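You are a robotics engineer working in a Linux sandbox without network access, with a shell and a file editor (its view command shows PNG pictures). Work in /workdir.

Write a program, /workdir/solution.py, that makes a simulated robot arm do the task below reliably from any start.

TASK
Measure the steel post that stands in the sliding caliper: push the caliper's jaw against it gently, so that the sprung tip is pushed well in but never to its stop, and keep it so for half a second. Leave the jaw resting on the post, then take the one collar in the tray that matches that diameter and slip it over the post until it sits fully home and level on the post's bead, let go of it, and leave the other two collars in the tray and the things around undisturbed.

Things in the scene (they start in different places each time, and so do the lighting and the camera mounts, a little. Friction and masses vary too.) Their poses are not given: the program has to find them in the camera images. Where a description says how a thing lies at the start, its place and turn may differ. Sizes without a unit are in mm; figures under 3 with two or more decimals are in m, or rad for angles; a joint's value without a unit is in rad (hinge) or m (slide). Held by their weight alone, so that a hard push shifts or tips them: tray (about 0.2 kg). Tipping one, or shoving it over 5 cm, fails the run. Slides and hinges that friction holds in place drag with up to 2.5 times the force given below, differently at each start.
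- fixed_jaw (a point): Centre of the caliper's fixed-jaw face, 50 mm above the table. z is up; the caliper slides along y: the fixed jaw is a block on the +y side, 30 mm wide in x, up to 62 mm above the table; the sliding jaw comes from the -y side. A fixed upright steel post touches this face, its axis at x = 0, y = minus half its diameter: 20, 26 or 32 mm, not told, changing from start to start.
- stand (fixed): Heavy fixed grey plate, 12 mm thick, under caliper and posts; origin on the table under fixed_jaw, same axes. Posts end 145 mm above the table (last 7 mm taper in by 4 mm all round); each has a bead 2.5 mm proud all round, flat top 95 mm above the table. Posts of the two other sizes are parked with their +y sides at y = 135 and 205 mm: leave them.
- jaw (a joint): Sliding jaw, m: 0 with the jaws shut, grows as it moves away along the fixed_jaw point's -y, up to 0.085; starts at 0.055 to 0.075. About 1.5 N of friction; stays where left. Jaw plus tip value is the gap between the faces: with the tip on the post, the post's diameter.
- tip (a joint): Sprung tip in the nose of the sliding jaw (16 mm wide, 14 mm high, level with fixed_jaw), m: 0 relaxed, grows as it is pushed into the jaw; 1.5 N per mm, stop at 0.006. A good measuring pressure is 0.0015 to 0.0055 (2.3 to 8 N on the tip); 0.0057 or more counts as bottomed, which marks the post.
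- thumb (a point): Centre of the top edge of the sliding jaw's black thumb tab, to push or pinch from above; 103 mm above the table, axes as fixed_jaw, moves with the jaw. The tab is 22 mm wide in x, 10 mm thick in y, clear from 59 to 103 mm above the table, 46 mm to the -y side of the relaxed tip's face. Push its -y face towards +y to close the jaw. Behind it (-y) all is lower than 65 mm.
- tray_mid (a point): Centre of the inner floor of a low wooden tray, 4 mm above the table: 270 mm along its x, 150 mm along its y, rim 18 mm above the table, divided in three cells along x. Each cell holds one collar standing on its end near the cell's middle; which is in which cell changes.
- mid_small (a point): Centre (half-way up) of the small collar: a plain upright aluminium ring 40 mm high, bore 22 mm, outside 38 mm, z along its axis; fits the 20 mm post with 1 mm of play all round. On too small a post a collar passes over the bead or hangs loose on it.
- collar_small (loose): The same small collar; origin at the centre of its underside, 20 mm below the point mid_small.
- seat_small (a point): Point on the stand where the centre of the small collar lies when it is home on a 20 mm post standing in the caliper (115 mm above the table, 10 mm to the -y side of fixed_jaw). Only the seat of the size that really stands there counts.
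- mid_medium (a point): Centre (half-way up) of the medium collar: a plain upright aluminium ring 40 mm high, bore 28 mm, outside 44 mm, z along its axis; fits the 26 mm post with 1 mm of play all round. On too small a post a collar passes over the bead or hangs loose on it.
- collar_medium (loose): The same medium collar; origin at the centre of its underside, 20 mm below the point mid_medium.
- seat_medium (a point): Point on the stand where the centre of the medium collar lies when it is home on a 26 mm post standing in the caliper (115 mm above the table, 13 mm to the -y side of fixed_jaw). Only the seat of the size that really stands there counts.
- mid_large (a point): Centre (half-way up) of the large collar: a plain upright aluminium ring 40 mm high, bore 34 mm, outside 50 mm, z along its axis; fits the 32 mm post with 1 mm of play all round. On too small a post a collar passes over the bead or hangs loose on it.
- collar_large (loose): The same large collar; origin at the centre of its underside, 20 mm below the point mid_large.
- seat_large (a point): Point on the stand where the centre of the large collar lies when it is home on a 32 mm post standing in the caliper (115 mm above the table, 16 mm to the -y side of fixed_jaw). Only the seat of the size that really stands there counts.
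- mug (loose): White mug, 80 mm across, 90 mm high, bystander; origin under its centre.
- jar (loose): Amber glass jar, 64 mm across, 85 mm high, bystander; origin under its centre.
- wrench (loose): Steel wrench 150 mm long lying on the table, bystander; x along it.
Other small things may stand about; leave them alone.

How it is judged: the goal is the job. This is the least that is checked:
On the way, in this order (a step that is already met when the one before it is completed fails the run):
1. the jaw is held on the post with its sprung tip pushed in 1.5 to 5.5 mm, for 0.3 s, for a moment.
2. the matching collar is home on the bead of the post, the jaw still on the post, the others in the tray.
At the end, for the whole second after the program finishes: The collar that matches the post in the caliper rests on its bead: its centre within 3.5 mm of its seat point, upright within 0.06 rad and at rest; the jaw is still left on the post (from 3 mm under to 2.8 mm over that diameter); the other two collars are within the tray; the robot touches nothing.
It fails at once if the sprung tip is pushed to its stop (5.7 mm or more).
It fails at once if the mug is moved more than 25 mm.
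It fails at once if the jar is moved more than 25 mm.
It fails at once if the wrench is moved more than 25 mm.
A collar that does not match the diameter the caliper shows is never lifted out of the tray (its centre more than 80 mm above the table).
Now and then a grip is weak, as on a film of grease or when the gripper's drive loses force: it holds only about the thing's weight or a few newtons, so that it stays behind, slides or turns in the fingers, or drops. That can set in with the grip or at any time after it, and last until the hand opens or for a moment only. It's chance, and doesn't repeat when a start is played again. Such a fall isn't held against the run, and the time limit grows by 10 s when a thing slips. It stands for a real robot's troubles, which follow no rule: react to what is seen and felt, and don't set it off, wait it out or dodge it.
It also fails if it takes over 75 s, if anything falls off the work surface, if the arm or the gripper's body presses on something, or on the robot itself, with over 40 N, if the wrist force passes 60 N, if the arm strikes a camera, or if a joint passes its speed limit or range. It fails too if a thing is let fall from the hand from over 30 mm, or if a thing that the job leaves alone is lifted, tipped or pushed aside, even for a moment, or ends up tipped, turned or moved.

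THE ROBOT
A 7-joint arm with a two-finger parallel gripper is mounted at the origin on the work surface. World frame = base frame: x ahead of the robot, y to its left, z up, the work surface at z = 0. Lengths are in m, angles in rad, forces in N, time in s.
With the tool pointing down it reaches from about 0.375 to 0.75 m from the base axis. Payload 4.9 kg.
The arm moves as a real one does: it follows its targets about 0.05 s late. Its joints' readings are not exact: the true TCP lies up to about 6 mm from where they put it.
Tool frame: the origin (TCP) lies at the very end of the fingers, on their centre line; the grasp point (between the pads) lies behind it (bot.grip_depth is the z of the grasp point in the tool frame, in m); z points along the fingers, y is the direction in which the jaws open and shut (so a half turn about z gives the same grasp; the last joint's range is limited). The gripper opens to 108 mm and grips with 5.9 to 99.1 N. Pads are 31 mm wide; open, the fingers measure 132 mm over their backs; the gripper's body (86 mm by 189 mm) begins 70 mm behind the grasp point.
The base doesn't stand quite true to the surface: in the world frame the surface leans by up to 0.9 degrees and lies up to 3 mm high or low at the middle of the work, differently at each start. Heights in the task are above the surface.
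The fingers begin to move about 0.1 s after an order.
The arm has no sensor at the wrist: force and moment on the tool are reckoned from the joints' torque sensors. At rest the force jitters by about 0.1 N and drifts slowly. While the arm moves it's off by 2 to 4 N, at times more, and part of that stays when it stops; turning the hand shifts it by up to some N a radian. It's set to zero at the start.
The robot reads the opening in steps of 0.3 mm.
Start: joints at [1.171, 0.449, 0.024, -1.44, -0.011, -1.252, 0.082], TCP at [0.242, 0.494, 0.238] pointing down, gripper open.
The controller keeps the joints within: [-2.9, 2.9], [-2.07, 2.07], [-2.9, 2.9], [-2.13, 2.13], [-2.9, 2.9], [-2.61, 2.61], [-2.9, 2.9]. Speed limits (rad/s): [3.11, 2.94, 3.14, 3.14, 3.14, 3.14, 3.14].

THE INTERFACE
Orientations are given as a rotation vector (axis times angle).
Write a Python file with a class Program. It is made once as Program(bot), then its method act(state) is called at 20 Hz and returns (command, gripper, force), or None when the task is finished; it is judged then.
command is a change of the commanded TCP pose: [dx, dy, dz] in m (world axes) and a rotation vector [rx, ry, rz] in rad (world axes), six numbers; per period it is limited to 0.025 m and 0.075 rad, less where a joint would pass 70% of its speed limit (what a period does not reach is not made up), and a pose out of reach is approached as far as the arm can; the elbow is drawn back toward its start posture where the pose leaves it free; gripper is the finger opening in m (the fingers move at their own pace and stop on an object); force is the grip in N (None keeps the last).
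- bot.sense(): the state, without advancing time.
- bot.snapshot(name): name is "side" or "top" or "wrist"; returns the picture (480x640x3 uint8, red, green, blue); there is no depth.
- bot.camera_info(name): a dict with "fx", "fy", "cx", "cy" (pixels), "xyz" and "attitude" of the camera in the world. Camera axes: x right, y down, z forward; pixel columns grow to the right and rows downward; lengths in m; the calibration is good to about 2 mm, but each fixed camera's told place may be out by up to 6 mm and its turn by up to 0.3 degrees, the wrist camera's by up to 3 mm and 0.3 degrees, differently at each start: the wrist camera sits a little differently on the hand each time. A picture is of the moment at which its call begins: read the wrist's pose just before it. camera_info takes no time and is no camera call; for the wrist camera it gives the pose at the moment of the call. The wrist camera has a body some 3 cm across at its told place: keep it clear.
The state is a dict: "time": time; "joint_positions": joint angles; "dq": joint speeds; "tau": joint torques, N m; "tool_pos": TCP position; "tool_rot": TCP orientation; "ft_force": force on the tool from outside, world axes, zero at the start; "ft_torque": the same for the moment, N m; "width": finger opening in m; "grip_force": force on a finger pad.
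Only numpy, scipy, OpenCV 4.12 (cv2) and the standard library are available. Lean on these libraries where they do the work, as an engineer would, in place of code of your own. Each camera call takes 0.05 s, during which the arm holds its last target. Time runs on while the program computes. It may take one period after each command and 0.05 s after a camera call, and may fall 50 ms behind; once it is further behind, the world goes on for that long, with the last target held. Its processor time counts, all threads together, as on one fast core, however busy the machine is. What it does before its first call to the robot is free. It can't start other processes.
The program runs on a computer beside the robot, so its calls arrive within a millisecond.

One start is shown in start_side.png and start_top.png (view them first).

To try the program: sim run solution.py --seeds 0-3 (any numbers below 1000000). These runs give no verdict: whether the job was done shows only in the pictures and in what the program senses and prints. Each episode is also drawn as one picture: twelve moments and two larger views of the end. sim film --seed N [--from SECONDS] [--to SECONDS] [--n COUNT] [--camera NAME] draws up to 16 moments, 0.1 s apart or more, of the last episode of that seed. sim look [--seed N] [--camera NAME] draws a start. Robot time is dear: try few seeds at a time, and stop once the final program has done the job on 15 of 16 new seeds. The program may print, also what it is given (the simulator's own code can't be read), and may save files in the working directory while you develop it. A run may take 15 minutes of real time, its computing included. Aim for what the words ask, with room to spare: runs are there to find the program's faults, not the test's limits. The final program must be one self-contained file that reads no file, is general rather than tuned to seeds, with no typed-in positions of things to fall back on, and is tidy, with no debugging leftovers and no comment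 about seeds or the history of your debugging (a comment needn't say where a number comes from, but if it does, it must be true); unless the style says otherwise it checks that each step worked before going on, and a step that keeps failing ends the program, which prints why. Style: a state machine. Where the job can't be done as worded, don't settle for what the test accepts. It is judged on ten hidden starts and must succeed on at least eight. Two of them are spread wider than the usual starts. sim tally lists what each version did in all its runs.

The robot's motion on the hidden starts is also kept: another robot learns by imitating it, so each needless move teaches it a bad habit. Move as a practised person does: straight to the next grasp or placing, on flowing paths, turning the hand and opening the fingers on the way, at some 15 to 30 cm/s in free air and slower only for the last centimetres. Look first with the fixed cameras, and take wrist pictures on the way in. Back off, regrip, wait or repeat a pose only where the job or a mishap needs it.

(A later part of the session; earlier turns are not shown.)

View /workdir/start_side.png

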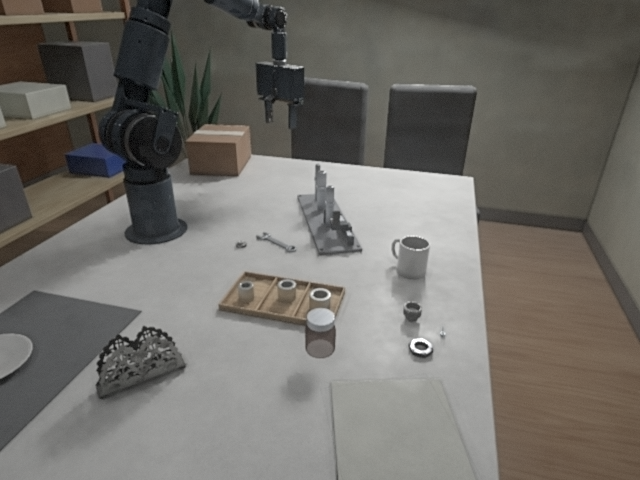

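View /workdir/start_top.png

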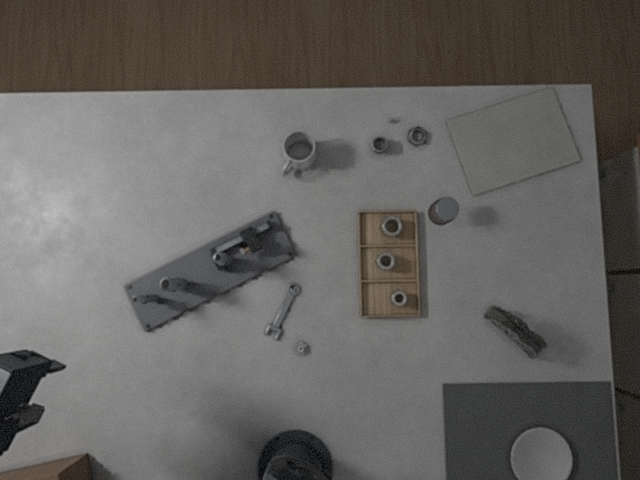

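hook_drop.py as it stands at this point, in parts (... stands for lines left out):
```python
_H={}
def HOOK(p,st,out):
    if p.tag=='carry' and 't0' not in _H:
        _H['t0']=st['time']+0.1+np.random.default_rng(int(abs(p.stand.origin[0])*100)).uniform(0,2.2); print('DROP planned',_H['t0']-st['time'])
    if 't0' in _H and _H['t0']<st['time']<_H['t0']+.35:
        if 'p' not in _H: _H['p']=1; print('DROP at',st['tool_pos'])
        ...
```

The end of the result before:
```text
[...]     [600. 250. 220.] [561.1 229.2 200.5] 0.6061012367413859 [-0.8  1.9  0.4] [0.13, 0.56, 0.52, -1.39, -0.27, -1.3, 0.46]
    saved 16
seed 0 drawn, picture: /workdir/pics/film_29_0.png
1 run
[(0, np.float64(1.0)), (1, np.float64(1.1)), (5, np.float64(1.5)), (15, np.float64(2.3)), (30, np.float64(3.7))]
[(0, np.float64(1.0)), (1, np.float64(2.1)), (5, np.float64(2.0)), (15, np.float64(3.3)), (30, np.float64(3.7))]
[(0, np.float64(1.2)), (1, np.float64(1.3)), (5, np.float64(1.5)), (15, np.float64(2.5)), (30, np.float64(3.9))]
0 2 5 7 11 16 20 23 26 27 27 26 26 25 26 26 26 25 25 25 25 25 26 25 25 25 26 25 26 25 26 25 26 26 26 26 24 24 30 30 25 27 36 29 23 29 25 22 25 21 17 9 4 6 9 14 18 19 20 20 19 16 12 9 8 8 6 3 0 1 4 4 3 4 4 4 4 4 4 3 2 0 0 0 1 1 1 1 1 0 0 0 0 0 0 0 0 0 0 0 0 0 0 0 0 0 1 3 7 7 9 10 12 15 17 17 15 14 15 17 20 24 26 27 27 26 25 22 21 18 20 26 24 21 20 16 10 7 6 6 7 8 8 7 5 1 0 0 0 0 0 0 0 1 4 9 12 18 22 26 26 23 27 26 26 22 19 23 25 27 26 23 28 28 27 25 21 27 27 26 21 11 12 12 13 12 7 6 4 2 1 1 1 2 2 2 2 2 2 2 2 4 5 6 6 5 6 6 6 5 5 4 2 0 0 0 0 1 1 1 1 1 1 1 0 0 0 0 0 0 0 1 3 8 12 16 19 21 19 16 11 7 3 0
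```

```bash
cd /workdir; cp solution.py d/v1.py; python3 - <<'E'
s=open('solution.py').read()
def rep(a,b):
    global s
    assert a in s,a
    s=s.replace(a,b)
rep('''def pointing_down(yaw):
    """Hand orientation with the fingers down and the camera's side facing along yaw."""
    return about_z(yaw) * Rotation.from_rotvec([np.pi, 0.0, 0.0])
''','''def hand_rot(attitude):
    """Orientation for (yaw, pitch): the camera's side faces along yaw, and the fingers swing that way by pitch."""
    return Rotation.from_euler("ZXY", [attitude[0], np.pi, attitude[1]])


def near_angle(angle, reference):
    return reference + (angle - reference + np.pi) % (2 * np.pi) - np.pi


def bearing(vector):
    return np.arctan2(vector[1], vector[0])


def level_distance(a, b):
    return np.linalg.norm((a - b)[..., :2], axis=-1)
''')
rep("self.hand_rot = pointing_down(yaw)","self.hand_yaw = yaw")
rep("FREE_SPEED, ACCEL, TURN_RATE = 0.26, 0.7, 0.9","FREE_SPEED, ACCEL, TURN_RATE = 0.26, 0.7, 1.25\nREACH = (0.32, 0.77)\nPICK_LEAN = 0.6                         # the hand's lean when it takes a collar that lies on its side\nBIG_TILT = 0.45                         # a collar tilted more in the hand goes on from the side")
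rep("TIP_AIM, TIP_GOOD = 0.0037, (0.0027, 0.0045)","TIP_AIM, TIP_GOOD = 0.0038, (0.0027, 0.0045)")
rep("def sight_post(self, shot, diameter):","def sight_post(self, shot, diameter, reach=0.005):")
rep("[post_top_radius(diameter)], 0.005, 0.0004)","[post_top_radius(diameter)], reach, 0.0004)")
rep("[p / [0.01, 0.01, 0.001]]","[p / [0.01, 0.01, 0.0015]]")
rep('''    def fixed(self):''','''    def height_at(self, points):
        """Height above the table of the stand's parts, with a margin round them, under each point."""
        x, y, _ = self.local(points).T
        blocks = [(0.070, -0.180, 0.258, PLATE_TOP), (0.065, -0.160, 0.025, 0.065), (0.020, -0.095, -0.045, 0.103),
                  (0.026, -0.042, 0.010, POST_TOP), (0.026, 0.093, 0.215, POST_TOP)]
        return np.max([top * ((abs(x) < half) & (y > low) & (y < high)) for half, low, high, top in blocks], axis=0)

    def fixed(self):''')
rep('''    def match_collar(self''','''    def height_at(self, points, without):
        """Height above the table of the tray and of its collars but one under each point."""
        x, y, _ = np.abs(about_z(-self.yaw).apply(points - self.middle)).T
        inside = (x < TRAY_SIZE[0] / 2 + 0.004) & (y < TRAY_SIZE[1] / 2 + 0.004)
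        wall = (x > TRAY_SIZE[0] / 2 - 0.008) | (y > TRAY_SIZE[1] / 2 - 0.008) | (abs(x - CELL_PITCH / 2) < 0.005)
        heights = [(TRAY_FLOOR + COLLAR_HEIGHT) * (level_distance(points, top) < collar_width(d) / 2 + 0.008)
                   for d, top in self.collars.items() if d != without]
        return np.max(heights + [inside * np.where(wall, TRAY_RIM, TRAY_FLOOR)], axis=0)

    def match_collar(self''')
a=s.index('# ---------------------------------------------------------------- motion')
s=s[:a]+'''# ---------------------------------------------------------------- motion

class Path:
    """A timed move from rest to rest through rounded corners; it can be re-aimed on the way.

    Each leg is (end point, speed, radius of the corner at that end). The hand turns from one
    attitude to the other during turn_span, a share of the move's time.
    """

    def __init__(self, start, legs, attitudes, turn_span):
        corners = np.array([start] + [leg[0] for leg in legs])
        sides = np.diff(corners, axis=0)
        spans = np.linalg.norm(sides, axis=1) + 1e-9
        radii = np.array([0.0] + [leg[2] for leg in legs])
        room = np.minimum(0.98 * spans / (radii[:-1] + radii[1:] + 1e-12), 1)
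        radii[1:-1] *= np.minimum(room[:-1], room[1:])
        points, speeds, u = [start], [0.0], np.linspace(0, 1, 61)[1:, None]
        for i, (end, speed, _) in enumerate(legs):
            enter = end - radii[i + 1] * sides[i] / spans[i]
            points += list(points[-1] + u * (enter - points[-1]))
            if radii[i + 1] > 0:
                leave = end + radii[i + 1] * sides[i + 1] / spans[i + 1]
                points += list((1 - u) ** 2 * enter + 2 * u * (1 - u) * end + u ** 2 * leave)
            speeds += [speed] * (len(points) - len(speeds))
        self.points = np.array(points)
        chords = np.diff(self.points, axis=0)
        lengths = np.linalg.norm(chords, axis=1) + 1e-12
        bend = np.linalg.norm(np.diff(chords / lengths[:, None], axis=0), axis=1) / np.maximum(lengths[1:], lengths[:-1])
        square = np.minimum(np.square(speeds), np.r_[0, ACCEL / (bend + 1e-9), 0])
        gain = 2 * ACCEL * np.r_[0, np.cumsum(lengths)]
        square = np.minimum.accumulate(square - gain) + gain
        square = np.minimum.accumulate((square + gain)[::-1])[::-1] - gain
        speed = np.sqrt(np.maximum(square, 1e-12))
        self.times = np.r_[0, np.cumsum(2 * lengths / (speed[1:] + speed[:-1]))]
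        self.attitude, self.swing, self.turn_span = attitudes[0], attitudes[1] - attitudes[0], turn_span
        turn_time = 1.5 * np.linalg.norm(self.swing) / TURN_RATE / (turn_span[1] - turn_span[0])
        self.times *= max(1.0, turn_time / self.times[-1])
        self.clock, self.end = 0.0, self.points[-1]
        self.shift, self.wanted_shift = np.zeros(3), np.zeros(3)

    def aim(self, end):
        self.wanted_shift = end - self.end

    def done(self):
        return self.clock >= self.times[-1] and np.linalg.norm(self.wanted_shift - self.shift) < 3e-4

    def advance(self, dt):
        self.clock += dt
        change = (self.wanted_shift - self.shift) * min(1.0, dt / 0.15)
        self.shift = self.shift + change * min(1.0, 0.08 * dt / (np.linalg.norm(change) + 1e-12))
        u = np.interp(self.clock / self.times[-1], self.turn_span, (0, 1))
        return (np.array([np.interp(self.clock, self.times, axis) for axis in self.points.T]) + self.shift,
                self.attitude + self.swing * u * u * (3 - 2 * u))


class Arm:
    """Turns wanted poses into commands, keeping count of the controller's target."""

    def __init__(self, state):
        self.trail = np.tile(state["tool_pos"], (4, 1))
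        self.rot = Rotation.from_rotvec(state["tool_rot"])

    def command(self, state, pos, rot):
        # Further from the recent targets than lag explains, the arm has dropped part of a command.
        misses = state["tool_pos"] - np.linspace(self.trail[:-1], self.trail[1:], 12).reshape(-1, 3)
        miss = min(misses, key=np.linalg.norm)
        if np.linalg.norm(miss) > 0.003 + 0.1 * np.linalg.norm(self.trail[-1] - self.trail[0]):
            print("  RESYNC", np.round(miss * 1e3, 1))  # DBG
            self.trail = self.trail + miss
        move, turn = pos - self.trail[-1], (rot * self.rot.inv()).as_rotvec()
        move, turn = (v * min(1.0, most / (np.linalg.norm(v) + 1e-12)) for v, most in ((move, 0.024), (turn, 0.072)))
        self.trail = np.vstack([self.trail[1:], self.trail[-1] + move])
        self.rot = Rotation.from_rotvec(turn) * self.rot
        return np.r_[move, turn]


def hand_points(opening):
    """Points, in the tool frame, on the parts of the hand that may touch things under it."""
    half = opening / 2
    parts = [((-0.015, 0, 0.015), (half, half + FINGER), (0, -0.03, -0.06)),                    # fingers
             ((-0.025, 0, 0.025), np.linspace(0, half + 0.045, 6), (-0.065,)),                  # their slides
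             (np.linspace(-0.043, 0.043, 6), np.linspace(0, 0.095, 7), (-0.081, -0.11)),        # body
             ((0.08, 0.097), (0, 0.015), (-0.175,))]                                            # camera
    points = np.array([point for part in parts for point in itertools.product(*part)])
    return np.vstack([points, points * [1, -1, 1]])


# ---------------------------------------------------------------- the job

class Program:
    """State machine: each state is a generator that yields once a period and returns the next state.

    survey, reach_tab, close_jaw, press, leave_jaw, reach_collar, grip, carry, insert, release, verify
    are the job; the other states deal with mishaps.
    """

    def __init__(self, bot):
        self.bot = bot
        self.steps = self.run()
        self.tries = {}
        self.state = self.arm = self.path = None
        self.pos = self.attitude = self.home = None     # the wanted pose, and the pose at the start
        self.velocity, self.stretch = np.zeros(3), 0.0
        self.opening, self.force = 0.0, GRIP_FORCE
        self.overhead = self.stand = self.tray = None
        self.post_shots, self.post_sightings = [], []
        self.gap = self.diameter = self.post = None     # post is the centre of the post's top
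        self.free_stem = self.drag = None               # the stem's length and the push while the tip is free
        self.collar, self.collar_lean = None, 0.0       # centre of the collar's top and its lean, where it is taken
        self.held, self.tilt, self.fits = None, 0.0, []     # the same in the hand, and the fits they come from
        self.pick_yaw, self.spots = 0.0, []

    def act(self, state):
        self.state = state
        if self.arm is None:
            self.arm = Arm(state)
            self.pos = np.array(state["tool_pos"])
            self.attitude = np.array([bearing(self.arm.rot.apply([1, 0, 0])), 0.0])
            self.home = self.pos, self.attitude
        if next(self.steps, "finished") == "finished":
            return None
        return self.arm.command(state, self.pos, hand_rot(self.attitude)), self.opening, self.force

    def run(self):
        step = self.survey
        try:
            while step:
                print("%.2f" % self.state["time"], step.__name__)  # DBG
                self.tag = step.__name__  # DBG
                step = yield from step()
            print("Done: the collar is home on the %.0f mm post." % (self.diameter * 1e3))
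        except Failure as why:
            yield from self.brake()
            print("Stopped in %s: %s." % (step.__name__, why))

    def retry(self, why, limit=3):
        self.tries[why] = self.tries.get(why, 0) + 1
        if self.tries[why] > limit:
            raise Failure(why)
        print("Trying again: %s." % why)

    # ---- following paths

    def plan(self, legs, attitude=None, turn_span=(0.0, 1.0)):
        end = self.attitude if attitude is None else np.array(attitude)
        self.path = Path(self.pos, legs, (self.attitude, end), turn_span)

    def tick(self, look=False):
        """Follow the path for a period, then take a wrist picture if asked.

        The arm holds its target during a picture, so the steps before and after it are made longer.
        """
        extra = PERIOD / 2 if look else 0.0
        dt, before = PERIOD + self.stretch + extra, self.pos
        self.pos, self.attitude = self.path.advance(dt)
        self.velocity, self.stretch = (self.pos - before) / dt, extra
        yield
        return Shot(self.bot, "wrist") if look else None

    def follow(self, until=lambda: False):
        while not self.path.done() and not until():
            yield from self.tick()

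    def look_within(self, distance, goal):
        """Go on until the hand is about this far from goal, and take a wrist picture there."""
        yield from self.follow(lambda: np.linalg.norm(self.pos + 2 * PERIOD * self.velocity - goal) < distance)
        return (yield from self.tick(look=True))

    def move_and_look(self, legs, attitude=None):
        self.plan(legs, attitude)
        yield from self.follow()
        return (yield from self.tick(look=True))

    def brake(self):
        while (speed := np.linalg.norm(self.velocity)) > 0.08:
            self.velocity = self.velocity * (1 - 0.08 / speed)
            self.pos = self.pos + self.velocity * PERIOD
            yield
        self.velocity = np.zeros(3)

    def wait(self, seconds, until):
        for _ in range(round(seconds / PERIOD)):
            if until():
                return
            yield

    def rise_to(self, height):
        """A first leg straight up, if the hand is lower than height."""
        return [(np.r_[self.pos[:2], height], FREE_SPEED, 0.04)] if self.pos[2] < height - 0.015 else []

    # ---- measuring the post

    def survey(self):
        self.overhead = Shot(self.bot, "top")
        self.stand, self.tray = Stand(self.overhead), Tray(self.overhead)
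        print("  stand", self.stand.origin, self.stand.yaw, "tray", self.tray.middle, self.tray.yaw)  # DBG
        yield from ()
        return self.reach_tab

    def behind_tab(self, gap):
        """Where the shut fingers touch the thumb tab when the caliper shows this gap."""
        return self.stand.world([0, -(gap + TAB_BACK + FINGER), PUSH_HEIGHT])

    def reach_tab(self):
        """Pass over the caliper, fixing the stand's pose on the way, and come down behind the tab."""
        stand, room = self.stand, 0.009
        goal = self.behind_tab(0.070 + room)
        self.plan([(stand.world([-0.02, -0.045, 0.225]), FREE_SPEED, 0.08), (goal + 0.085 * UP, FREE_SPEED, 0.05),
                   (goal + 0.015 * UP, FREE_SPEED, 0), (goal, 0.12, 0)], (stand.hand_yaw, 0), (0.0, 0.65))
        for distance in (0.27, 0.22, 0.18, 0.14, 0.09):
            shot = yield from self.look_within(distance, goal)
            stand.refine(shot)
            self.post_shots.append(shot)
            reading = stand.read_caliper(shot) if stand.fixed() else None
            print("  ", len(stand.sightings), np.round(stand.origin * 1e3, 1), round(stand.yaw, 3), np.round(np.multiply(reading or 0, 1e3), 1))  # DBG
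            if reading:
                self.gap, self.free_stem = reading
            goal = self.behind_tab((self.gap or 0.075) + room)
            self.path.aim(goal)
        if self.gap is None:
            self.retry("the wrist camera does not find the caliper", 1)
            yield from self.brake()
            self.plan(self.rise_to(0.24) + [(stand.world([-0.12, 0.03, 0.24]), FREE_SPEED, 0)])
        yield from self.follow()
        return self.reach_tab if self.gap is None else self.close_jaw

    def gauge(self):
        """Go on for a picture; returns the gap, the stem's length, the push on the tab and the picture."""
        for _ in range(3):
            shot = yield from self.tick(look=True)
            reading = self.stand.read_caliper(shot)
            if reading:
                push = -self.stand.turn.inv().apply(shot.state["ft_force"])[1]
                if self.tag != "close_jaw" and int(shot.state["time"] * 10) % 3 == 0: print("   t %.2f y %.2f gap %.2f stem %.2f F %.2f" % (shot.state["time"], self.stand.local(shot.state["tool_pos"])[1] * 1e3, reading[0] * 1e3, reading[1] * 1e3, push))  # DBG
                return *reading, push, shot
            self.plan([(self.pos, 0.01, 0)])
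        raise Failure("the caliper's tip cannot be seen")

    def close_jaw(self):
        """Slide the jaw briskly to just short of the largest post, then creep until the tip gives."""
        clear = max(DIAMETERS) + 0.002
        stems, drags = [self.free_stem], []
        last = self.behind_tab(min(DIAMETERS) - 0.010)
        self.plan([(self.behind_tab(clear + 0.005), 0.04, 0), (last, 0.011, 0)])
        while np.linalg.norm(self.pos - last) > 1e-4:
            gap, stem, push, _ = yield from self.gauge()
            if gap > clear:
                stems.append(stem)
            if gap > clear or not drags:
                drags.append(push)
            self.free_stem, self.drag = np.median(stems[-5:]), np.median(drags[-5:])
            if gap < clear + 0.002 and (self.free_stem - stem > 0.0008 or push - self.drag > 6.0):
                return self.press
            if self.path.done():
                self.plan([(last, 0.011, 0)])
        raise Failure("the jaw meets no post")

    def press(self):
        """Bring the tip to the middle of its good range, keep it there and read the caliper."""
        along = self.stand.turn.apply([0, 1, 0])
        gaps, since, start = [], None, self.state["time"]
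        self.plan([(self.pos + 0.001 * along, 0.01, 0)])
        while since is None or self.state["time"] - since < 0.6:
            gap, stem, push, shot = yield from self.gauge()
            # The stem's shortening is the measure; the force, less its usual error, is a safeguard.
            tip = max(self.free_stem - stem, (push - self.drag - 3.0) / TIP_STIFFNESS)
            if TIP_GOOD[0] < tip < TIP_GOOD[1]:
                since = since or shot.state["time"]
                gaps.append(gap)
            else:
                since, ahead = None, (self.pos - shot.state["tool_pos"]) @ along
                self.plan([(self.pos + along * (TIP_AIM - tip - ahead), 0.01, 0)])
            if self.state["time"] - start > 5:
                raise Failure("the tip does not settle at a measuring pressure")
        self.gap = np.median(gaps)
        reading = self.gap + self.stand.drift(shot)
        print("The caliper shows %.1f mm with the tip %.1f mm in." % (reading * 1e3, tip * 1e3))
        # The size of the post's top confirms the reading, and settles one that falls between two sizes.
        seen = {d: [self.stand.sight_post(shot, d) for shot in self.post_shots[-3:]]
                for d in DIAMETERS if abs(d - reading) < 0.0045}
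        scores = {d: np.median([sighting[0] for sighting in seen[d]]) for d in seen}
        print("  raw", self.gap, scores)  # DBG
        if max(scores.values(), default=0) < 0.3:
            raise Failure("the caliper's reading fits no post that is seen there")
        self.diameter = max(scores, key=scores.get)
        self.post_sightings = seen[self.diameter]
        self.post = self.stand.post_top(self.post_sightings, self.diameter)
        print("  post at", self.stand.local(self.post) * 1e3)  # DBG
        self.collar = self.tray.collars[self.diameter]
        return self.leave_jaw

    def leave_jaw(self):
        """Let the spring relax slowly, so that the jaw stays on the post, and set off for the tray."""
        back, start = self.stand.turn.apply([0, -1, 0]), self.pos
        clear = start + 0.018 * back
        self.plan([(start + 0.003 * back, 0.012, 0), (clear, 0.1, 0.012), (clear + 0.06 * UP, FREE_SPEED, 0.04)]
                  + self.legs_to_collar(0.125), (self.tray.yaw, 0), (0.3, 0.72))
        yield from self.follow(lambda: (self.pos - start) @ back > 0.005)
        gap, *_ = yield from self.gauge()
        if gap - self.gap > 0.002:
            self.retry("the jaw does not stay on the post", 2)
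            return self.close_jaw
        yield from self.follow(lambda: self.pos[2] > start[2] + 0.04)
        return self.reach_collar

    # ---- taking the collar

    def open_for_collar(self):
        self.opening = collar_width(self.diameter) + 0.020

    def holding(self):
        return abs(self.state["width"] - collar_width(self.diameter)) < 0.004

    def legs_to_collar(self, height):
        goal = self.collar - GRIP_BELOW_TOP * UP
        return [(goal + height * UP, FREE_SPEED, 0.55 * height), (goal + 0.025 * UP, FREE_SPEED, 0), (goal, 0.09, 0)]

    def reach_collar(self):
        """Follow the path that ends at the standing collar, and correct it from wrist pictures."""
        self.open_for_collar()
        seen = False
        for distance in (0.11, 0.075):
            shot = yield from self.look_within(distance, self.collar - GRIP_BELOW_TOP * UP)
            _, top = find_circle(shot, self.collar, collar_radii(self.diameter), 0.008 if seen else 0.024, 0.001)
            top, _, share = fit_collar(shot, top, self.diameter)
            print("  collar", np.round(top * 1e3, 1), np.round((top - self.collar) * 1e3, 1), share)  # DBG
            # A collar of another size would seem some 15 % nearer or further than it can be.
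            if share > 0.45 and abs(top[2] - self.collar[2]) < 0.018:
                seen, self.collar = True, top
                self.path.aim(top - GRIP_BELOW_TOP * UP)
        if not seen:
            self.retry("the collar is not where it was seen")
            return self.search
        self.collar_lean = 0.0
        return self.descend

    def descend(self):
        rest = self.state["ft_force"]
        yield from self.follow(lambda: np.linalg.norm(self.state["ft_force"] - rest) > 12)
        if self.path.done():
            return self.grip
        self.pos, self.velocity = self.state["tool_pos"] + 0.002 * UP, np.zeros(3)
        if self.pos[2] - (self.path.end + self.path.shift)[2] < 0.012:
            return self.grip
        self.retry("the fingers meet something on the way to the collar", 2)
        self.plan([(self.pos + 0.05 * UP, 0.15, 0)])
        yield from self.follow()
        return self.search

    def grip(self):
        self.opening, self.force = 0.0, GRIP_FORCE
        yield from self.wait(1.0, lambda: self.state["grip_force"] > 0.3 * GRIP_FORCE and self.holding())
        print("   w %.1f f %.1f" % (self.state["width"] * 1e3, self.state["grip_force"]))  # DBG
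        if not self.holding():
            self.retry("the fingers do not close on the collar")
            return self.search
        rot = hand_rot(self.attitude)
        self.held = rot.inv().apply(self.collar - self.pos) * [1, 0, 1]
        self.tilt, self.fits = -self.collar_lean - self.attitude[1], []
        self.watch_collar(Shot(self.bot, "wrist"))
        self.collar, self.pick_yaw = self.pos + rot.apply(self.held), self.attitude[0]
        if self.collar_lean:
            self.collar_lean = -self.tilt - self.attitude[1]
        return self.show_post if self.tilt < -BIG_TILT else self.carry

    def watch_collar(self, shot):
        """Update where the collar sits in the hand from a picture; returns whether it has moved there."""
        tcp, hand = shot.state["tool_pos"], Rotation.from_rotvec(shot.state["tool_rot"])
        fits = []
        for drop, turned in ((0, 0), (0.010, 0), (0, 0.3), (0, -0.3), (-0.012, 0)):
            turn = hand * Rotation.from_euler("YX", [self.tilt + turned, np.pi])
            guess = tcp + hand.apply(self.held + [0, 0, drop])
            _, top = find_circle(shot, guess, collar_radii(self.diameter), 0.009, 0.0008, turn)
            fits.append(fit_collar(shot, top, self.diameter, turn, hand.apply([0, 1, 0])))
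            if fits[-1][2] > 0.57:
                break
        top, turn, share = max(fits, key=lambda fit: fit[2])
        axis = hand.inv().apply(turn.apply(-UP))
        held, tilt = hand.inv().apply(top - tcp), np.arctan2(axis[0], axis[2])
        print("  held %.2f" % shot.state["time"], np.round(held * 1e3, 1), round(np.degrees(tilt), 1), round(share, 2), len(fits), shot.state["width"], round(shot.state["grip_force"], 1))  # DBG
        if share < 0.45:
            self.retry("the collar cannot be made out in the hand", 12)
            return False
        # Depth is the least certain part of a fit, so a move is told from what lies across the line of sight.
        sight = hand.inv().apply(top - shot.eye)
        across = np.linalg.norm(np.cross(held - self.held, sight / np.linalg.norm(sight)))
        moved = bool(self.fits) and (across > 0.002 or abs(held[2] - self.held[2]) > 0.012
                                     or abs(tilt - self.tilt) > 0.12)
        self.fits = ([] if moved else self.fits) + [np.r_[held, tilt]]
        middle = np.median(self.fits, axis=0)
        self.held, self.tilt = middle[:3], middle[3]
        return moved

    # ---- putting it on

    def placing_attitude(self):
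        """The attitude that holds the collar upright at the post; a leaning hand comes from the tab's side."""
        yaw = self.stand.yaw + np.pi / 2 if self.tilt < -BIG_TILT else self.stand.hand_yaw
        return np.array([near_angle(yaw, bearing(self.post)), -self.tilt if abs(self.tilt) > 0.02 else 0.0])

    def seat(self, attitude):
        """Where the hand is when the collar that it holds is home."""
        underside = self.held + COLLAR_HEIGHT * np.array([np.sin(self.tilt), 0, np.cos(self.tilt)])
        return self.post + (BEAD_TOP - POST_TOP) * UP - hand_rot(attitude).apply(underside)

    def carry(self):
        """Take the collar to just over the post, watching how it sits in the hand."""
        if len(self.fits) == 1 and not self.collar_lean and abs(self.tilt) < 0.07:
            self.tilt = 0.0     # one picture against the tray's wood cannot tell so small a tilt
        attitude = self.placing_attitude()
        seat = self.seat(attitude)
        over = seat + 0.088 * UP
        lift = [(np.r_[self.pos[:2], over[2]], FREE_SPEED, 0.10)] if self.pos[2] < over[2] - 0.015 else []
        self.plan(lift + [(over, FREE_SPEED, 0.028), (seat + 0.054 * UP, 0.06, 0), (seat + 0.041 * UP, 0.022, 0),
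                          (seat + 0.006 * UP, 0.06, 0), (seat - OVERSHOOT * UP, 0.011, 0)], attitude, (0.05, 0.33))
        next_look, away = self.state["time"] + 0.1, np.inf
        while away > 0.012:
            yield from self.follow(lambda: self.state["time"] >= next_look or not self.holding())
            if not self.holding():
                return self.dropped
            shot = yield from self.tick(look=True)
            if self.watch_collar(shot) or shot.state["grip_force"] < 0.7 * GRIP_FORCE:
                self.force = TIGHT_FORCE
                if level_distance(self.pos, self.collar) < 0.4 * level_distance(self.pos, seat) or self.tilt > BIG_TILT:
                    self.retry("the grip is weak", 4)
                    return self.set_down
            away, next_look = level_distance(self.pos, seat), self.state["time"] + 0.25
            if away < 0.15 and self.tilt > -BIG_TILT and shot.clear_of_hand(self.post, self.state["width"] / 2 + FINGER):
                self.post_sightings.append(self.stand.sight_post(shot, self.diameter))
                self.post = self.stand.post_top(self.post_sightings, self.diameter)
            change = self.seat(attitude) - seat
            askew = abs(self.tilt + attitude[1]) > (0.05 if len(self.fits) > 2 or away < 0.03 else 0.12)
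            if askew or away < 0.03 and np.linalg.norm(change) > 0.005:
                self.retry("the collar has moved in the fingers", 4)
                yield from self.brake()
                leans = attitude[1] > BIG_TILT
                return self.carry if leans == (self.tilt < -BIG_TILT) else self.show_post
            seat = seat + change
            self.path.aim(seat - OVERSHOOT * UP)
        return self.insert

    def insert(self):
        """Go on down the post, giving way to sideways force, until the bead is felt."""
        seat, held = self.path.end + self.path.wanted_shift + OVERSHOOT * UP, self.held
        yield from self.follow(lambda: self.pos[2] < seat[2] + 0.058 or not self.holding())
        free, checks, height = [], [0.034, 0.016], np.inf
        while not self.path.done() and self.holding():
            look = bool(checks) and height < checks[0]
            shot = yield from self.tick(look)
            height = self.state["tool_pos"][2] - seat[2]
            if height > 0.052 or not free:
                free.append(self.state["ft_force"])
            force = self.state["ft_force"] - np.mean(free, axis=0)
            if np.linalg.norm(force) > 8: print("   h %.1f" % (height * 1e3), np.round(force, 1), np.round((self.pos - seat)[:2] * 1e3, 1), self.state["width"], round(self.state["grip_force"], 1))  # DBG
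            side = force * [1, 1, 0]
            if (size := np.linalg.norm(side)) > 3:
                self.path.wanted_shift = self.path.shift + side / size * min((size - 3) * 2e-4, 0.002)
            # A weak grip lets a collar that has caught ride up in the fingers with hardly any force.
            rides_up = (look and checks.pop(0) and self.watch_collar(shot)
                        and hand_rot(self.attitude).apply(self.held - held)[2] > 0.009)
            if rides_up or height > 0.012 and force[2] > 15:
                self.retry("the collar catches on the post")
                self.velocity = np.zeros(3)
                return self.show_post
            if force[2] > (5 if height < 0.007 else 15):
                break
        print("   stop h %.1f" % (height * 1e3))  # DBG
        return self.release

    def let_go(self):
        self.pos = np.r_[self.pos[:2], max(self.pos[2], self.state["tool_pos"][2])]
        self.velocity = np.zeros(3)
        self.open_for_collar()
        yield from self.wait(0.7, lambda: self.state["width"] > self.opening - 0.010)

    def release(self):
        yield from self.let_go()
        return self.verify

    def verify(self):
        """Draw the fingers back, and see that the collar's top is where the bead puts it."""
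        shot = yield from self.move_and_look([(self.pos + hand_rot(self.attitude).apply([0, 0, -0.07]), 0.2, 0)])
        if self.attitude[1] > BIG_TILT:
            shot = yield from self.move_and_look([(self.pos + self.stand.turn.apply([0, -0.03, 0.04]), 0.2, 0)])
        home = self.post - HOME_BELOW_TOP * UP
        _, top = find_circle(shot, home, collar_radii(self.diameter), 0.008, 0.0007)
        top, _, share = fit_collar(shot, top, self.diameter)
        aside = np.linalg.norm(shot.on_plane(shot.pixel(top), home) - home)
        print("  end", np.round((top - home) * 1e3, 1), round(aside * 1e3, 1), share)  # DBG
        if share > 0.35 and aside < 0.004 and abs(top[2] - home[2]) < 0.012:
            return None
        self.retry("the collar is not home on the post", 2)
        return self.search

    # ---- mishaps

    def show_post(self):
        """Bring the collar beside the post and find the post anew, with the hand as it will be for placing."""
        attitude = self.placing_attitude()
        over = self.seat(attitude) + 0.088 * UP
        across = about_z(attitude[0]).apply([0, 1, 0])
        across *= np.sign(across @ (self.pos - over) + 1e-9) if attitude[1] < BIG_TILT else -np.sign(across @ over)
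        if self.pos[2] < over[2] - 0.015:
            self.plan([(np.r_[self.pos[:2], over[2]], 0.15, 0)])
            yield from self.follow(lambda: not self.holding())
        sightings = []
        for offset in (0.115, 0.065):
            self.plan([(over + offset * across, FREE_SPEED, 0)], attitude)
            yield from self.follow(lambda: not self.holding())
            if not self.holding():
                return self.dropped
            shot = yield from self.tick(look=True)
            self.watch_collar(shot)
            sightings.append(self.stand.sight_post(shot, self.diameter, 0.009))
        print("  sightings", [s[0] for s in sightings], np.round((self.stand.post_top(sightings, self.diameter) - self.post) * 1e3, 1))  # DBG
        if max(sighting[0] for sighting in sightings) > 0.4:
            self.post_sightings, self.post = sightings, self.stand.post_top(sightings, self.diameter)
        return self.carry

    def set_down(self):
        """Put the collar back as it was taken, to grip it anew."""
        yield from self.brake()
        attitude = np.array([self.pick_yaw, -self.collar_lean - self.tilt])
        goal = self.collar - hand_rot(attitude).apply(self.held)
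        height = max(self.pos[2] - goal[2], 0.0)
        above = [(goal + height * UP, FREE_SPEED, 0.5 * height)] if height > 0.03 else []
        self.plan(above + [(goal + min(0.006, height) * UP, 0.15, 0), (goal - 0.003 * UP, 0.011, 0)],
                  attitude, (0.0, 0.6))
        yield from self.follow(lambda: self.pos[2] < goal[2] + 0.007 or not self.holding())
        rest = self.state["ft_force"][2]
        yield from self.follow(lambda: self.state["ft_force"][2] > rest + 5 or not self.holding())
        yield from self.brake()
        yield from self.let_go()
        return self.search

    def dropped(self):
        self.retry("the collar has slipped out of the fingers", 4)
        yield from self.brake()
        return self.release if level_distance(self.pos, self.post) < 0.03 else self.search

    def search(self):
        """Look under the hand for the collar standing there."""
        self.open_for_collar()
        yield from self.brake()
        yield from self.wait(0.7, lambda: self.state["width"] > self.opening - 0.004)
        top = self.find_standing(Shot(self.bot, "wrist"), self.pos, 0.09)
        return self.scan if top is None else self.retake(top)

    def scan(self):
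        """From the start pose, see where the overhead picture has changed."""
        self.retry("the collar is out of sight")
        self.plan(self.rise_to(0.22) + [(self.home[0], FREE_SPEED, 0)], self.home[1], (0.15, 1.0))
        yield from self.follow()
        spots = np.reshape(changed_spots(self.overhead, Shot(self.bot, "top")), (-1, 3))
        print("  spots", np.round(spots[:, :2] * 1e3).tolist())  # DBG
        radius = np.hypot(*spots[:, :2].T)
        spots = spots[(radius > REACH[0]) & (radius < REACH[1]) & (level_distance(spots, self.pos) > 0.15)]
        # The emptied cell and the jaw that was moved show as changes too, so they are looked at last.
        emptied = level_distance(spots, self.tray.collars[self.diameter]) < 0.035
        jaw = level_distance(spots, self.stand.world([0.02, -0.07, 0])) < 0.075
        self.spots = list(spots[np.argsort(emptied + 2 * jaw, kind="stable")][:3])
        return self.inspect

    def inspect(self):
        """Look closely at the next of the changed places."""
        if not self.spots:
            raise Failure("the collar is lost")
        spot = np.r_[self.spots.pop(0)[:2], self.stand.origin[2]]
        yaw = bearing(spot)
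        side = np.sign(about_z(-yaw).apply(self.pos - spot)[1])
        shots = []
        for offset in (0.05, -0.02):
            view = spot + about_z(yaw).apply([-0.05, side * offset, 0.175])
            shots.append((yield from self.move_and_look([(view, FREE_SPEED, 0)], (yaw, 0))))
        top = self.find_standing(shots[-1], spot, 0.035)
        if top is not None:
            return self.retake(top)
        score, centre, axis = find_fallen_collar(shots, spot, self.diameter)
        print("  fallen", score, np.round(centre * 1e3, 1), np.round(axis, 2))  # DBG
        return self.take_fallen(centre, axis) if score > 0.3 and self.apart_from_others(centre) else self.inspect

    def apart_from_others(self, point):
        return all(level_distance(point, top) > 0.03 for d, top in self.tray.collars.items() if d != self.diameter)

    def find_standing(self, shot, place, reach):
        """Top centre of the collar if a wrist picture shows it standing near place, else None."""
        centre = np.r_[place[:2], self.stand.origin[2] + TRAY_FLOOR + COLLAR_HEIGHT]
        score, point = circle_map(shot, centre, collar_radii(self.diameter), reach, 0.0012)
        for _ in range(3):
            best, cell = peak(score)
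            cv2.circle(score, np.round(cell).astype(int).tolist(), 15, -1.0, -1)
            top, _, share = fit_collar(shot, point(cell), self.diameter)
            print("  standing?", round(best, 2), np.round(top * 1e3), share)  # DBG
            if (best > 0.35 and share > 0.55 and abs(top[2] - centre[2]) < 0.018 and np.hypot(*top[:2]) < REACH[1]
                    and self.apart_from_others(top)):
                return top
        return None

    def roomiest(self, grasps):
        """The (position, attitude, ...) that leaves the hand the most room and needs the least turning."""
        grey = cv2.GaussianBlur(self.overhead.log.mean(2), (0, 0), 1.2)
        detail = cv2.dilate(np.abs(cv2.Laplacian(grey, -1, ksize=3)), np.ones((5, 5))) > 0.2
        shape, ranked = hand_points(self.opening), []
        for grasp in grasps:
            pos, attitude = grasp[:2]
            points, wrist = pos + hand_rot(attitude).apply(shape), pos + hand_rot(attitude).apply([0, 0, -0.33])
            known = np.maximum(self.stand.height_at(points), self.tray.height_at(points, self.diameter))
            heights = points[:, 2] - self.stand.origin[2]
            clash = max((known - heights).max(), 0)
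            # Whatever else shows on the table may be as tall as the mug.
            u, v = np.clip(self.overhead.pixel(points[(known == 0) & (heights < 0.095)]), 0, (639, 479)).astype(int).T
            cost = 300 * clash + 0.1 * detail[v, u].sum() + 0.4 * abs(attitude[0] - self.attitude[0])
            print("   grasp", np.round(attitude, 2), round(clash * 1e3), detail[v, u].sum(), round(np.hypot(*wrist[:2]), 2))  # DBG
            if clash < 0.015 and abs(attitude[0] - bearing(pos)) < 2.6 and REACH[0] < np.hypot(*wrist[:2]) < REACH[1]:
                ranked.append((cost, grasp))
        if not ranked:
            raise Failure("there is no room to take the collar where it has fallen")
        return min(ranked, key=lambda entry: entry[0])[1]

    def retake(self, top):
        """Plan the way to a collar that stands upright; returns the state that follows it."""
        self.collar, self.collar_lean = top, 0.0
        goal = top - GRIP_BELOW_TOP * UP
        height = self.pos[2] - goal[2]
        if level_distance(goal, self.pos) < 0.007 and height < 0.06:
            self.plan([(goal + 0.6 * height * UP, 0.1, 0.01), (goal, 0.08, 0)], (self.attitude[0], 0))
            return self.descend
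        _, attitude = self.roomiest([(goal, (self.attitude[0] + turn, 0)) for turn in np.radians(range(-90, 91, 15))])
        height = max(height, 0.075)
        self.plan(self.rise_to(goal[2] + height) + self.legs_to_collar(height), attitude, (0.0, 0.5))
        return self.reach_collar

    def take_fallen(self, centre, axis):
        """Plan to take a lying collar with the hand leaning towards the end that will be its top."""
        grasps = []
        for up in (axis, -axis):
            lean = np.arccos(up[2])
            if lean < 1.75:
                attitude = np.array([near_angle(bearing(up), bearing(centre)), -min(lean, PICK_LEAN)])
                grasps.append((centre + hand_rot(attitude).apply([0, 0, 0.005]), attitude, up, lean))
        goal, attitude, up, self.collar_lean = self.roomiest(grasps)
        self.collar = centre + COLLAR_HEIGHT / 2 * up
        self.plan([(np.r_[goal[:2], self.pos[2]], FREE_SPEED, 0)], attitude)
        return self.lower_on_fallen

    def lower_on_fallen(self):
        yield from self.follow()
        rot = hand_rot(self.attitude)
        goal = self.collar + COLLAR_HEIGHT / 2 * hand_rot((self.attitude[0], -self.collar_lean)).apply(UP)
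        goal += rot.apply([0, 0, 0.005])
        self.plan([(goal + 0.05 * UP, FREE_SPEED, 0), (goal + 0.01 * UP, 0.06, 0), (goal, 0.015, 0)])
        return self.descend
'''
rep("HOME_BELOW_TOP = POST_TOP - BEAD_TOP - COLLAR_HEIGHT\n","HOME_BELOW_TOP = POST_TOP - BEAD_TOP - COLLAR_HEIGHT\nOVERSHOOT = 0.007                       # how far past its expected place the bead is felt for\n")
open('solution.py','w').write(s)
E
cat > hook_drop.py <<'E'

_H={}
def HOOK(p,st,out):
    if p.tag=='carry' and 't0' not in _H:
        _H['t0']=st['time']+0.1+np.random.default_rng(int(abs(p.stand.origin[0])*100)).uniform(0,1.8); print('DROP planned',_H['t0']-st['time'])
    if 't0' in _H and _H['t0']<st['time']<_H['t0']+.2:
        if 'p' not in _H: _H['p']=1; print('DROP at',st['tool_pos'])
        return out[0],collar_width(p.diameter)+.02,out[2]
    return out
E
sh go.sh 10-13 hook_drop.py > o.txt; grep -v "stand score\|brass\|  tray\|   t \|^ *[0-9]* \[\|raw\|post at" o.txt
```

```text
seed 10: ran (11.41 s, 0.16 s of it while the program computed)
  peaks (forces smoothed over 0.04 s; joint_speed as a share of its limit): {'wrist_N': 9.75, 'joint_speed': 0.23}
  printed:
    0.00 survey
      stand [0.67527446 0.14210175 0.        ] -0.28797932657906433 tray [ 0.50961462 -0.14734018  0.        ] -0.11487665204305841
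    0.00 reach_tab
    3.51 close_jaw
    4.96 press
    Stopped in press: the tip does not settle at a measuring pressure.
    saved 17
seed 11: ran (30.19 s, 0.84 s of it while the program computed)
  peaks (forces smoothed over 0.04 s; joint_speed as a share of its limit): {'wrist_N': 12.15, 'joint_speed': 0.28}
  printed:
    0.00 survey
      stand [0.53472887 0.29704854 0.        ] -0.017453292519943295 tray [ 0.56421399 -0.24149594  0.        ] 0.08550528920371181
    0.00 reach_tab
    2.77 close_jaw
    4.72 press
    The caliper shows 30.7 mm with the tip 2.9 mm in.
    5.72 leave_jaw
    6.52 reach_collar
      collar [ 571.5 -219.6   40.9] [ 3.1 -9.7 -3.1] 0.5546875
      collar [ 572.7 -218.2   42.6] [1.2 1.4 1.7] 0.71875
    8.32 descend
    8.92 grip
       w 49.1 f 22.0
      held 9.27 [ -0.5   1.1 -23.3] -0.1 0.67 1 0.049126 22.0
    9.27 carry
    DROP planned 0.5004127804094107
      held 9.42 [ -0.4   1.1 -23.5] 0.1 0.69 1 0.049126 22.0
      held 9.72 [  0.6   1.5 -24.4] -1.3 0.77 1 0.049126 22.0
    DROP at [ 0.57415794 -0.21877069  0.08845361]
      held 10.02 [  8.1   1.7 -22.9] -5.1 0.48 5 0.057101 0.0
    Trying again: the grip is weak.
    10.02 set_down
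    10.27 search
      standing? 0.74 [ 588. -199.   54.] 0.4296875
      standing? 0.56 [ 653. -252.   56.] 0.453125
      standing? 0.46 [ 490. -248.   45.] 0.34375
    10.27 scan
    Trying again: the collar is out of sight.
      spots [[557.0, 234.0], [242.0, 603.0], [218.0, 648.0], [566.0, -216.0], [536.0, 156.0], [572.0, 189.0], [590.0, -175.0], [122.0, 648.0], [171.0, 648.0], [521.0, 203.0], [542.0, -267.0], [193.0, 606.0]]
    13.87 inspect
      standing? 0.02 [248. 680.  50.] 0.46875
      standing? 0.02 [192. 669.  57.] 0.5
      standing? 0.02 [232. 670.  45.] 0.3828125
      fallen 0.03183960855116425 [219.3 650.2  21.1] [-0.95  0.3   0.03]
    15.57 inspect
      standing? 0.81 [ 579. -202.   48.] 0.75
       grasp [-1.86  0.  ] 0 1 0.61
       grasp [-1.6  0. ] 0 0 0.61
       grasp [-1.34  0.  ] 0 0 0.61
       grasp [-1.07  0.  ] 0 1 0.61
       grasp [-0.81  0.  ] 0 1 0.61
       grasp [-0.55  0.  ] 0 1 0.61
       grasp [-0.29  0.  ] 0 1 0.61
       grasp [-0.03  0.  ] 0 3 0.61
       grasp [0.23 0.  ] 0 2 0.61
       grasp [0.5 0. ] 0 3 0.61
       grasp [0.76 0.  ] 0 1 0.61
       grasp [1.02 0.  ] 0 2 0.61
       grasp [1.28 0.  ] 0 1 0.61
    20.54 reach_collar
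      collar [ 580.2 -202.8   43.4] [ 1.  -0.5 -4.7] 0.734375
      collar [ 580.9 -202.6   43.7] [0.7 0.2 0.3] 0.75
    21.24 descend
    21.84 grip
       w 49.4 f 15.0
      held 22.14 [ -1.    0.9 -24.9] 3.6 0.75 1 0.049445 15.0
    22.14 carry
      held 22.29 [ -0.9   1.1 -25. ] 3.7 0.67 1 0.049126 22.0
      held 22.59 [ -2.5   1.5 -21.4] 0.8 0.76 1 0.048807 17.8
    Trying again: the collar has moved in the fingers.
    22.79 carry
      held 22.94 [ -2.    1.6 -22.3] 0.4 0.73 1 0.048807 17.8
      held 23.24 [ -2.6   1.6 -21.2] 0.9 0.71 1 0.048807 17.8
      held 23.54 [ -2.2   1.6 -21.9] 0.4 0.73 1 0.048807 17.8
      held 23.84 [ -2.1   1.5 -21.9] 0.2 0.81 1 0.048807 17.8
      held 24.14 [ -2.3   1.5 -21.5] 0.3 0.82 1 0.048807 17.8
    Trying again: the collar has moved in the fingers.
    24.34 carry
      held 24.49 [ -2.1   1.5 -21.8] 0.2 0.83 1 0.048807 17.8
      held 24.79 [ -2.    1.5 -21.9] 0.3 0.83 1 0.048807 17.8
      held 25.09 [ -2.    1.5 -22. ] 0.7 0.83 1 0.048807 17.8
      held 25.39 [ -2.    1.4 -21.8] 0.8 0.8 1 0.048807 17.8
    25.39 insert
       h 40.1 [-2.7  5.3  6.4] [0. 0.] 0.048807 22.0
       h 37.9 [-2.8  9.8  7.8] [-0.1  0.2] 0.048807 22.0
       h 34.8 [-2.7  7.8 -0.1] [-0.2  0.6] 0.048807 22.0
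      held 26.59 [ -1.6   1.4 -24.2] -0.7 0.59 2 0.048807 22.0
      held 26.84 [ -1.3   1.6 -24.1] -1.1 0.61 1 0.048807 22.0
       h -4.1 [-3.5  3.2  7.8] [-1.   4.2] 0.048807 22.0
       stop h -4.1
    27.89 release
    28.14 verify
      end [-1.1  3.6 -0.4] 3.7 0.6328125
    Done: the collar is home on the 32 mm post.
    saved 20
seed 12: ran (26.17 s, 2.12 s of it while the program computed)
  peaks (forces smoothed over 0.04 s; joint_speed as a share of its limit): {'wrist_N': 8.41, 'joint_speed': 0.26}
  printed:
    0.00 survey
      stand [0.5864594  0.27864559 0.        ] 0.008726646259971648 tray [ 0.44076535 -0.33524655  0.        ] 0.22208188547381869
    0.00 reach_tab
    3.10 close_jaw
    6.05 press
    The caliper shows 20.0 mm with the tip 3.5 mm in.
    6.95 leave_jaw
    7.75 reach_collar
      collar [ 352.2 -327.6   49.2] [-2.9 -7.9  5.2] 0.828125
      collar [ 352.2 -327.7   49.1] [-0.  -0.1 -0.2] 0.828125
    10.10 descend
    10.75 grip
       w 38.3 f 22.2
      held 11.05 [  0.8  -0.3 -23.5] 1.6 0.63 1 0.03828 22.2
    11.05 carry
    DROP planned 0.6562212410192405
      held 11.20 [  1.4  -0.4 -24.7] 2.3 0.64 1 0.03828 22.0
      held 11.50 [  1.2  -0.3 -22.9] -0.5 0.67 1 0.03828 22.0
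    DROP at [ 0.35163246 -0.32536487  0.13457728]
      held 11.80 [  2.1  -0.3 -25.4] -1.2 0.75 1 0.03828 22.0
    11.95 dropped
    Trying again: the collar has slipped out of the fingers.
    12.05 search
      standing? 0.69 [ 444. -367.   50.] 0.34375
      standing? 0.59 [ 365. -299.   55.] 0.4453125
      standing? 0.29 [ 337. -312.   66.] 0.265625
    12.05 scan
    Trying again: the collar is out of sight.
      spots [[554.0, 147.0], [554.0, 201.0], [239.0, 612.0], [596.0, 172.0], [353.0, -324.0], [623.0, 228.0], [211.0, 650.0], [589.0, 262.0], [140.0, 648.0], [497.0, 156.0], [319.0, -358.0], [642.0, 178.0]]
    15.70 inspect
      standing? 0.22 [541. 111.  54.] 0.3984375
      standing? 0.19 [575. 157.  47.] 0.40625
      standing? 0.19 [575. 118.  58.] 0.3828125
      fallen 0.2764216659367211 [538.1 120.8  27.2] [ 0.11 -0.93  0.36]
    18.50 inspect
      standing? 0.04 [231. 657.  60.] 0.4453125
      standing? 0.03 [204. 615.  46.] 0.421875
      standing? 0.03 [235. 617.  49.] 0.3828125
      fallen 0.028959029450516975 [229.8 661.   36.7] [0.23 0.97 0.03]
    22.38 inspect
      standing? 0.03 [105. 656.  36.] 0.3203125
      standing? 0.03 [122. 631.  60.] 0.390625
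      standing? 0.03 [175. 666.  41.] 0.4609375
      fallen 0.03641841835916694 [143.4 664.8  24.9] [0.2  0.98 0.01]
    24.21 inspect
    Stopped in inspect: the collar is lost.
    saved 18
seed 13: stopped at 30.00 s: the program stopped with an error, or used up its computing time (30.0 s, 0.75 s of it while the program computed)
  peaks (forces smoothed over 0.04 s; joint_speed as a share of its limit): {'wrist_N': 11.05, 'joint_speed': 0.45}
  printed:
    Traceback (most recent call last):
      File "/workdir/dev.py", line 1161, in act
        pickle.dump((s.log,s.r.pics),open('d/e%d.pkl'%s.k,'wb')); print('saved',s.k)
        ~~~~~~~~~~~^^^^^^^^^^^^^^^^^^^^^^^^^^^^^^^^^^^^^^^^^^^^^
    OSError: [Errno 27] File too large
    0.00 survey
      stand [0.59005201 0.23095104 0.        ] -0.5672320068981571 tray [ 0.55120685 -0.19404272  0.        ] 0.2900869189762394
    0.00 reach_tab
    3.37 close_jaw
    6.42 press
    The caliper shows 20.4 mm with the tip 3.1 mm in.
    7.52 leave_jaw
    8.32 reach_collar
      collar [ 630.5 -165.8   46.5] [ -4.2 -10.3   2.5] 0.78125
      collar [ 629.5 -166.    43.4] [-1.  -0.2 -3. ] 0.75
    9.77 descend
    10.42 grip
       w 38.3 f 22.1
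      held 10.72 [  2.4   1.8 -27.3] -0.7 0.78 1 0.03828 22.1
    10.72 carry
    DROP planned 0.6562212410192405
      held 10.87 [  2.5   1.8 -27.4] -0.6 0.76 1 0.03828 22.0
      held 11.17 [  2.4   1.9 -26.8] -1.2 0.78 1 0.03828 22.0
    DROP at [ 0.63004793 -0.16476568  0.12993148]
      held 11.47 [  2.3   1.9 -26.5] -1.0 0.77 1 0.03828 22.0
    11.62 dropped
    Trying again: the collar has slipped out of the fingers.
    11.72 search
      standing? 0.69 [ 633. -140.   59.] 0.59375
       grasp [-1.62  0.  ] 0 0 0.65
       grasp [-1.35  0.  ] 0 0 0.65
       grasp [-1.09  0.  ] 0 0 0.65
       grasp [-0.83  0.  ] 0 0 0.65
       grasp [-0.57  0.  ] 0 0 0.65
       grasp [-0.31  0.  ] 0 0 0.65
       grasp [-0.04  0.  ] 0 0 0.65
       grasp [0.22 0.  ] 0 0 0.65
       grasp [0.48 0.  ] 0 0 0.65
       grasp [0.74 0.  ] 0 0 0.65
       grasp [1. 0.] 0 0 0.65
       grasp [1.26 0.  ] 0 0 0.65
       grasp [1.53 0.  ] 0 0 0.65
    11.72 reach_collar
      RESYNC [1.5 1.9 3.7]
      collar [ 648.2 -129.5   46.2] [ 15.5  10.2 -13.1] 0.328125
      collar [ 652.7 -127.1   69.2] [19.9 12.7  9.9] 0.4140625
    Trying again: the collar is not where it was seen.
    12.37 search
      standing? 0.6 [ 653. -216.   49.] 0.5
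      standing? 0.32 [ 598. -229.   48.] 0.34375
      standing? 0.27 [ 585. -164.   55.] 0.40625
    12.57 scan
    Trying again: the collar is out of sight.
      RESYNC [-2.1 -2.  -4.1]
      spots [[248.0, 609.0], [659.0, -213.0], [575.0, 159.0], [539.0, 114.0], [619.0, -179.0], [213.0, 644.0], [497.0, 90.0], [635.0, -255.0], [282.0, 644.0], [578.0, 209.0], [644.0, -140.0], [165.0, 649.0]]
    16.47 inspect
      standing? 0.55 [ 650. -215.   20.] 0.3984375
      standing? 0.25 [ 678. -231.   53.] 0.3203125
      standing? 0.22 [ 633. -241.   69.] 0.40625
      fallen 0.5753223754692284 [ 653.8 -225.9   29.6] [-0.03  0.45  0.89]
       grasp [ 1.64 -0.47] 0 1 0.65
    20.62 lower_on_fallen
    23.65 descend
    25.75 grip
       w 37.6 f 22.8
      held 26.05 [  5.4   1.1 -31.6] 0.7 0.78 1 0.037642 22.8
    26.05 carry
      held 26.25 [  5.4   1.1 -31.7] 0.7 0.78 1 0.037642 21.4
      held 26.55 [  5.1   1.1 -30.7] -0.5 0.78 1 0.037642 21.4
      held 26.85 [  5.3   1.1 -31.4] 1.2 0.73 1 0.037642 21.4
      held 27.15 [  4.7   1.3 -30.3] 0.1 0.69 1 0.037642 21.4
      held 27.45 [  4.8   1.4 -29.7] 0.2 0.63 1 0.037642 21.4
      held 27.75 [  6.1   1.  -32.4] 3.0 0.68 1 0.037642 21.4
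      held 28.05 [  5.2   1.2 -30.6] 1.4 0.66 1 0.037642 21.4
      held 28.35 [  4.8   1.6 -30.3] 0.5 0.69 1 0.037642 21.4
      held 28.65 [  5.2   1.3 -30.7] -0.4 0.69 1 0.037642 21.4
      held 28.95 [  5.5   1.3 -31.2] -0.5 0.76 1 0.037642 21.4
      held 29.25 [  5.6   1.2 -31.7] -0.4 0.77 1 0.037642 21.4
      held 29.55 [  6.    1.1 -32.7] 0.3 0.8 1 0.037642 21.4
      held 29.85 [  5.7   1.2 -32. ] -0.3 0.82 1 0.037642 21.4
4 run
```

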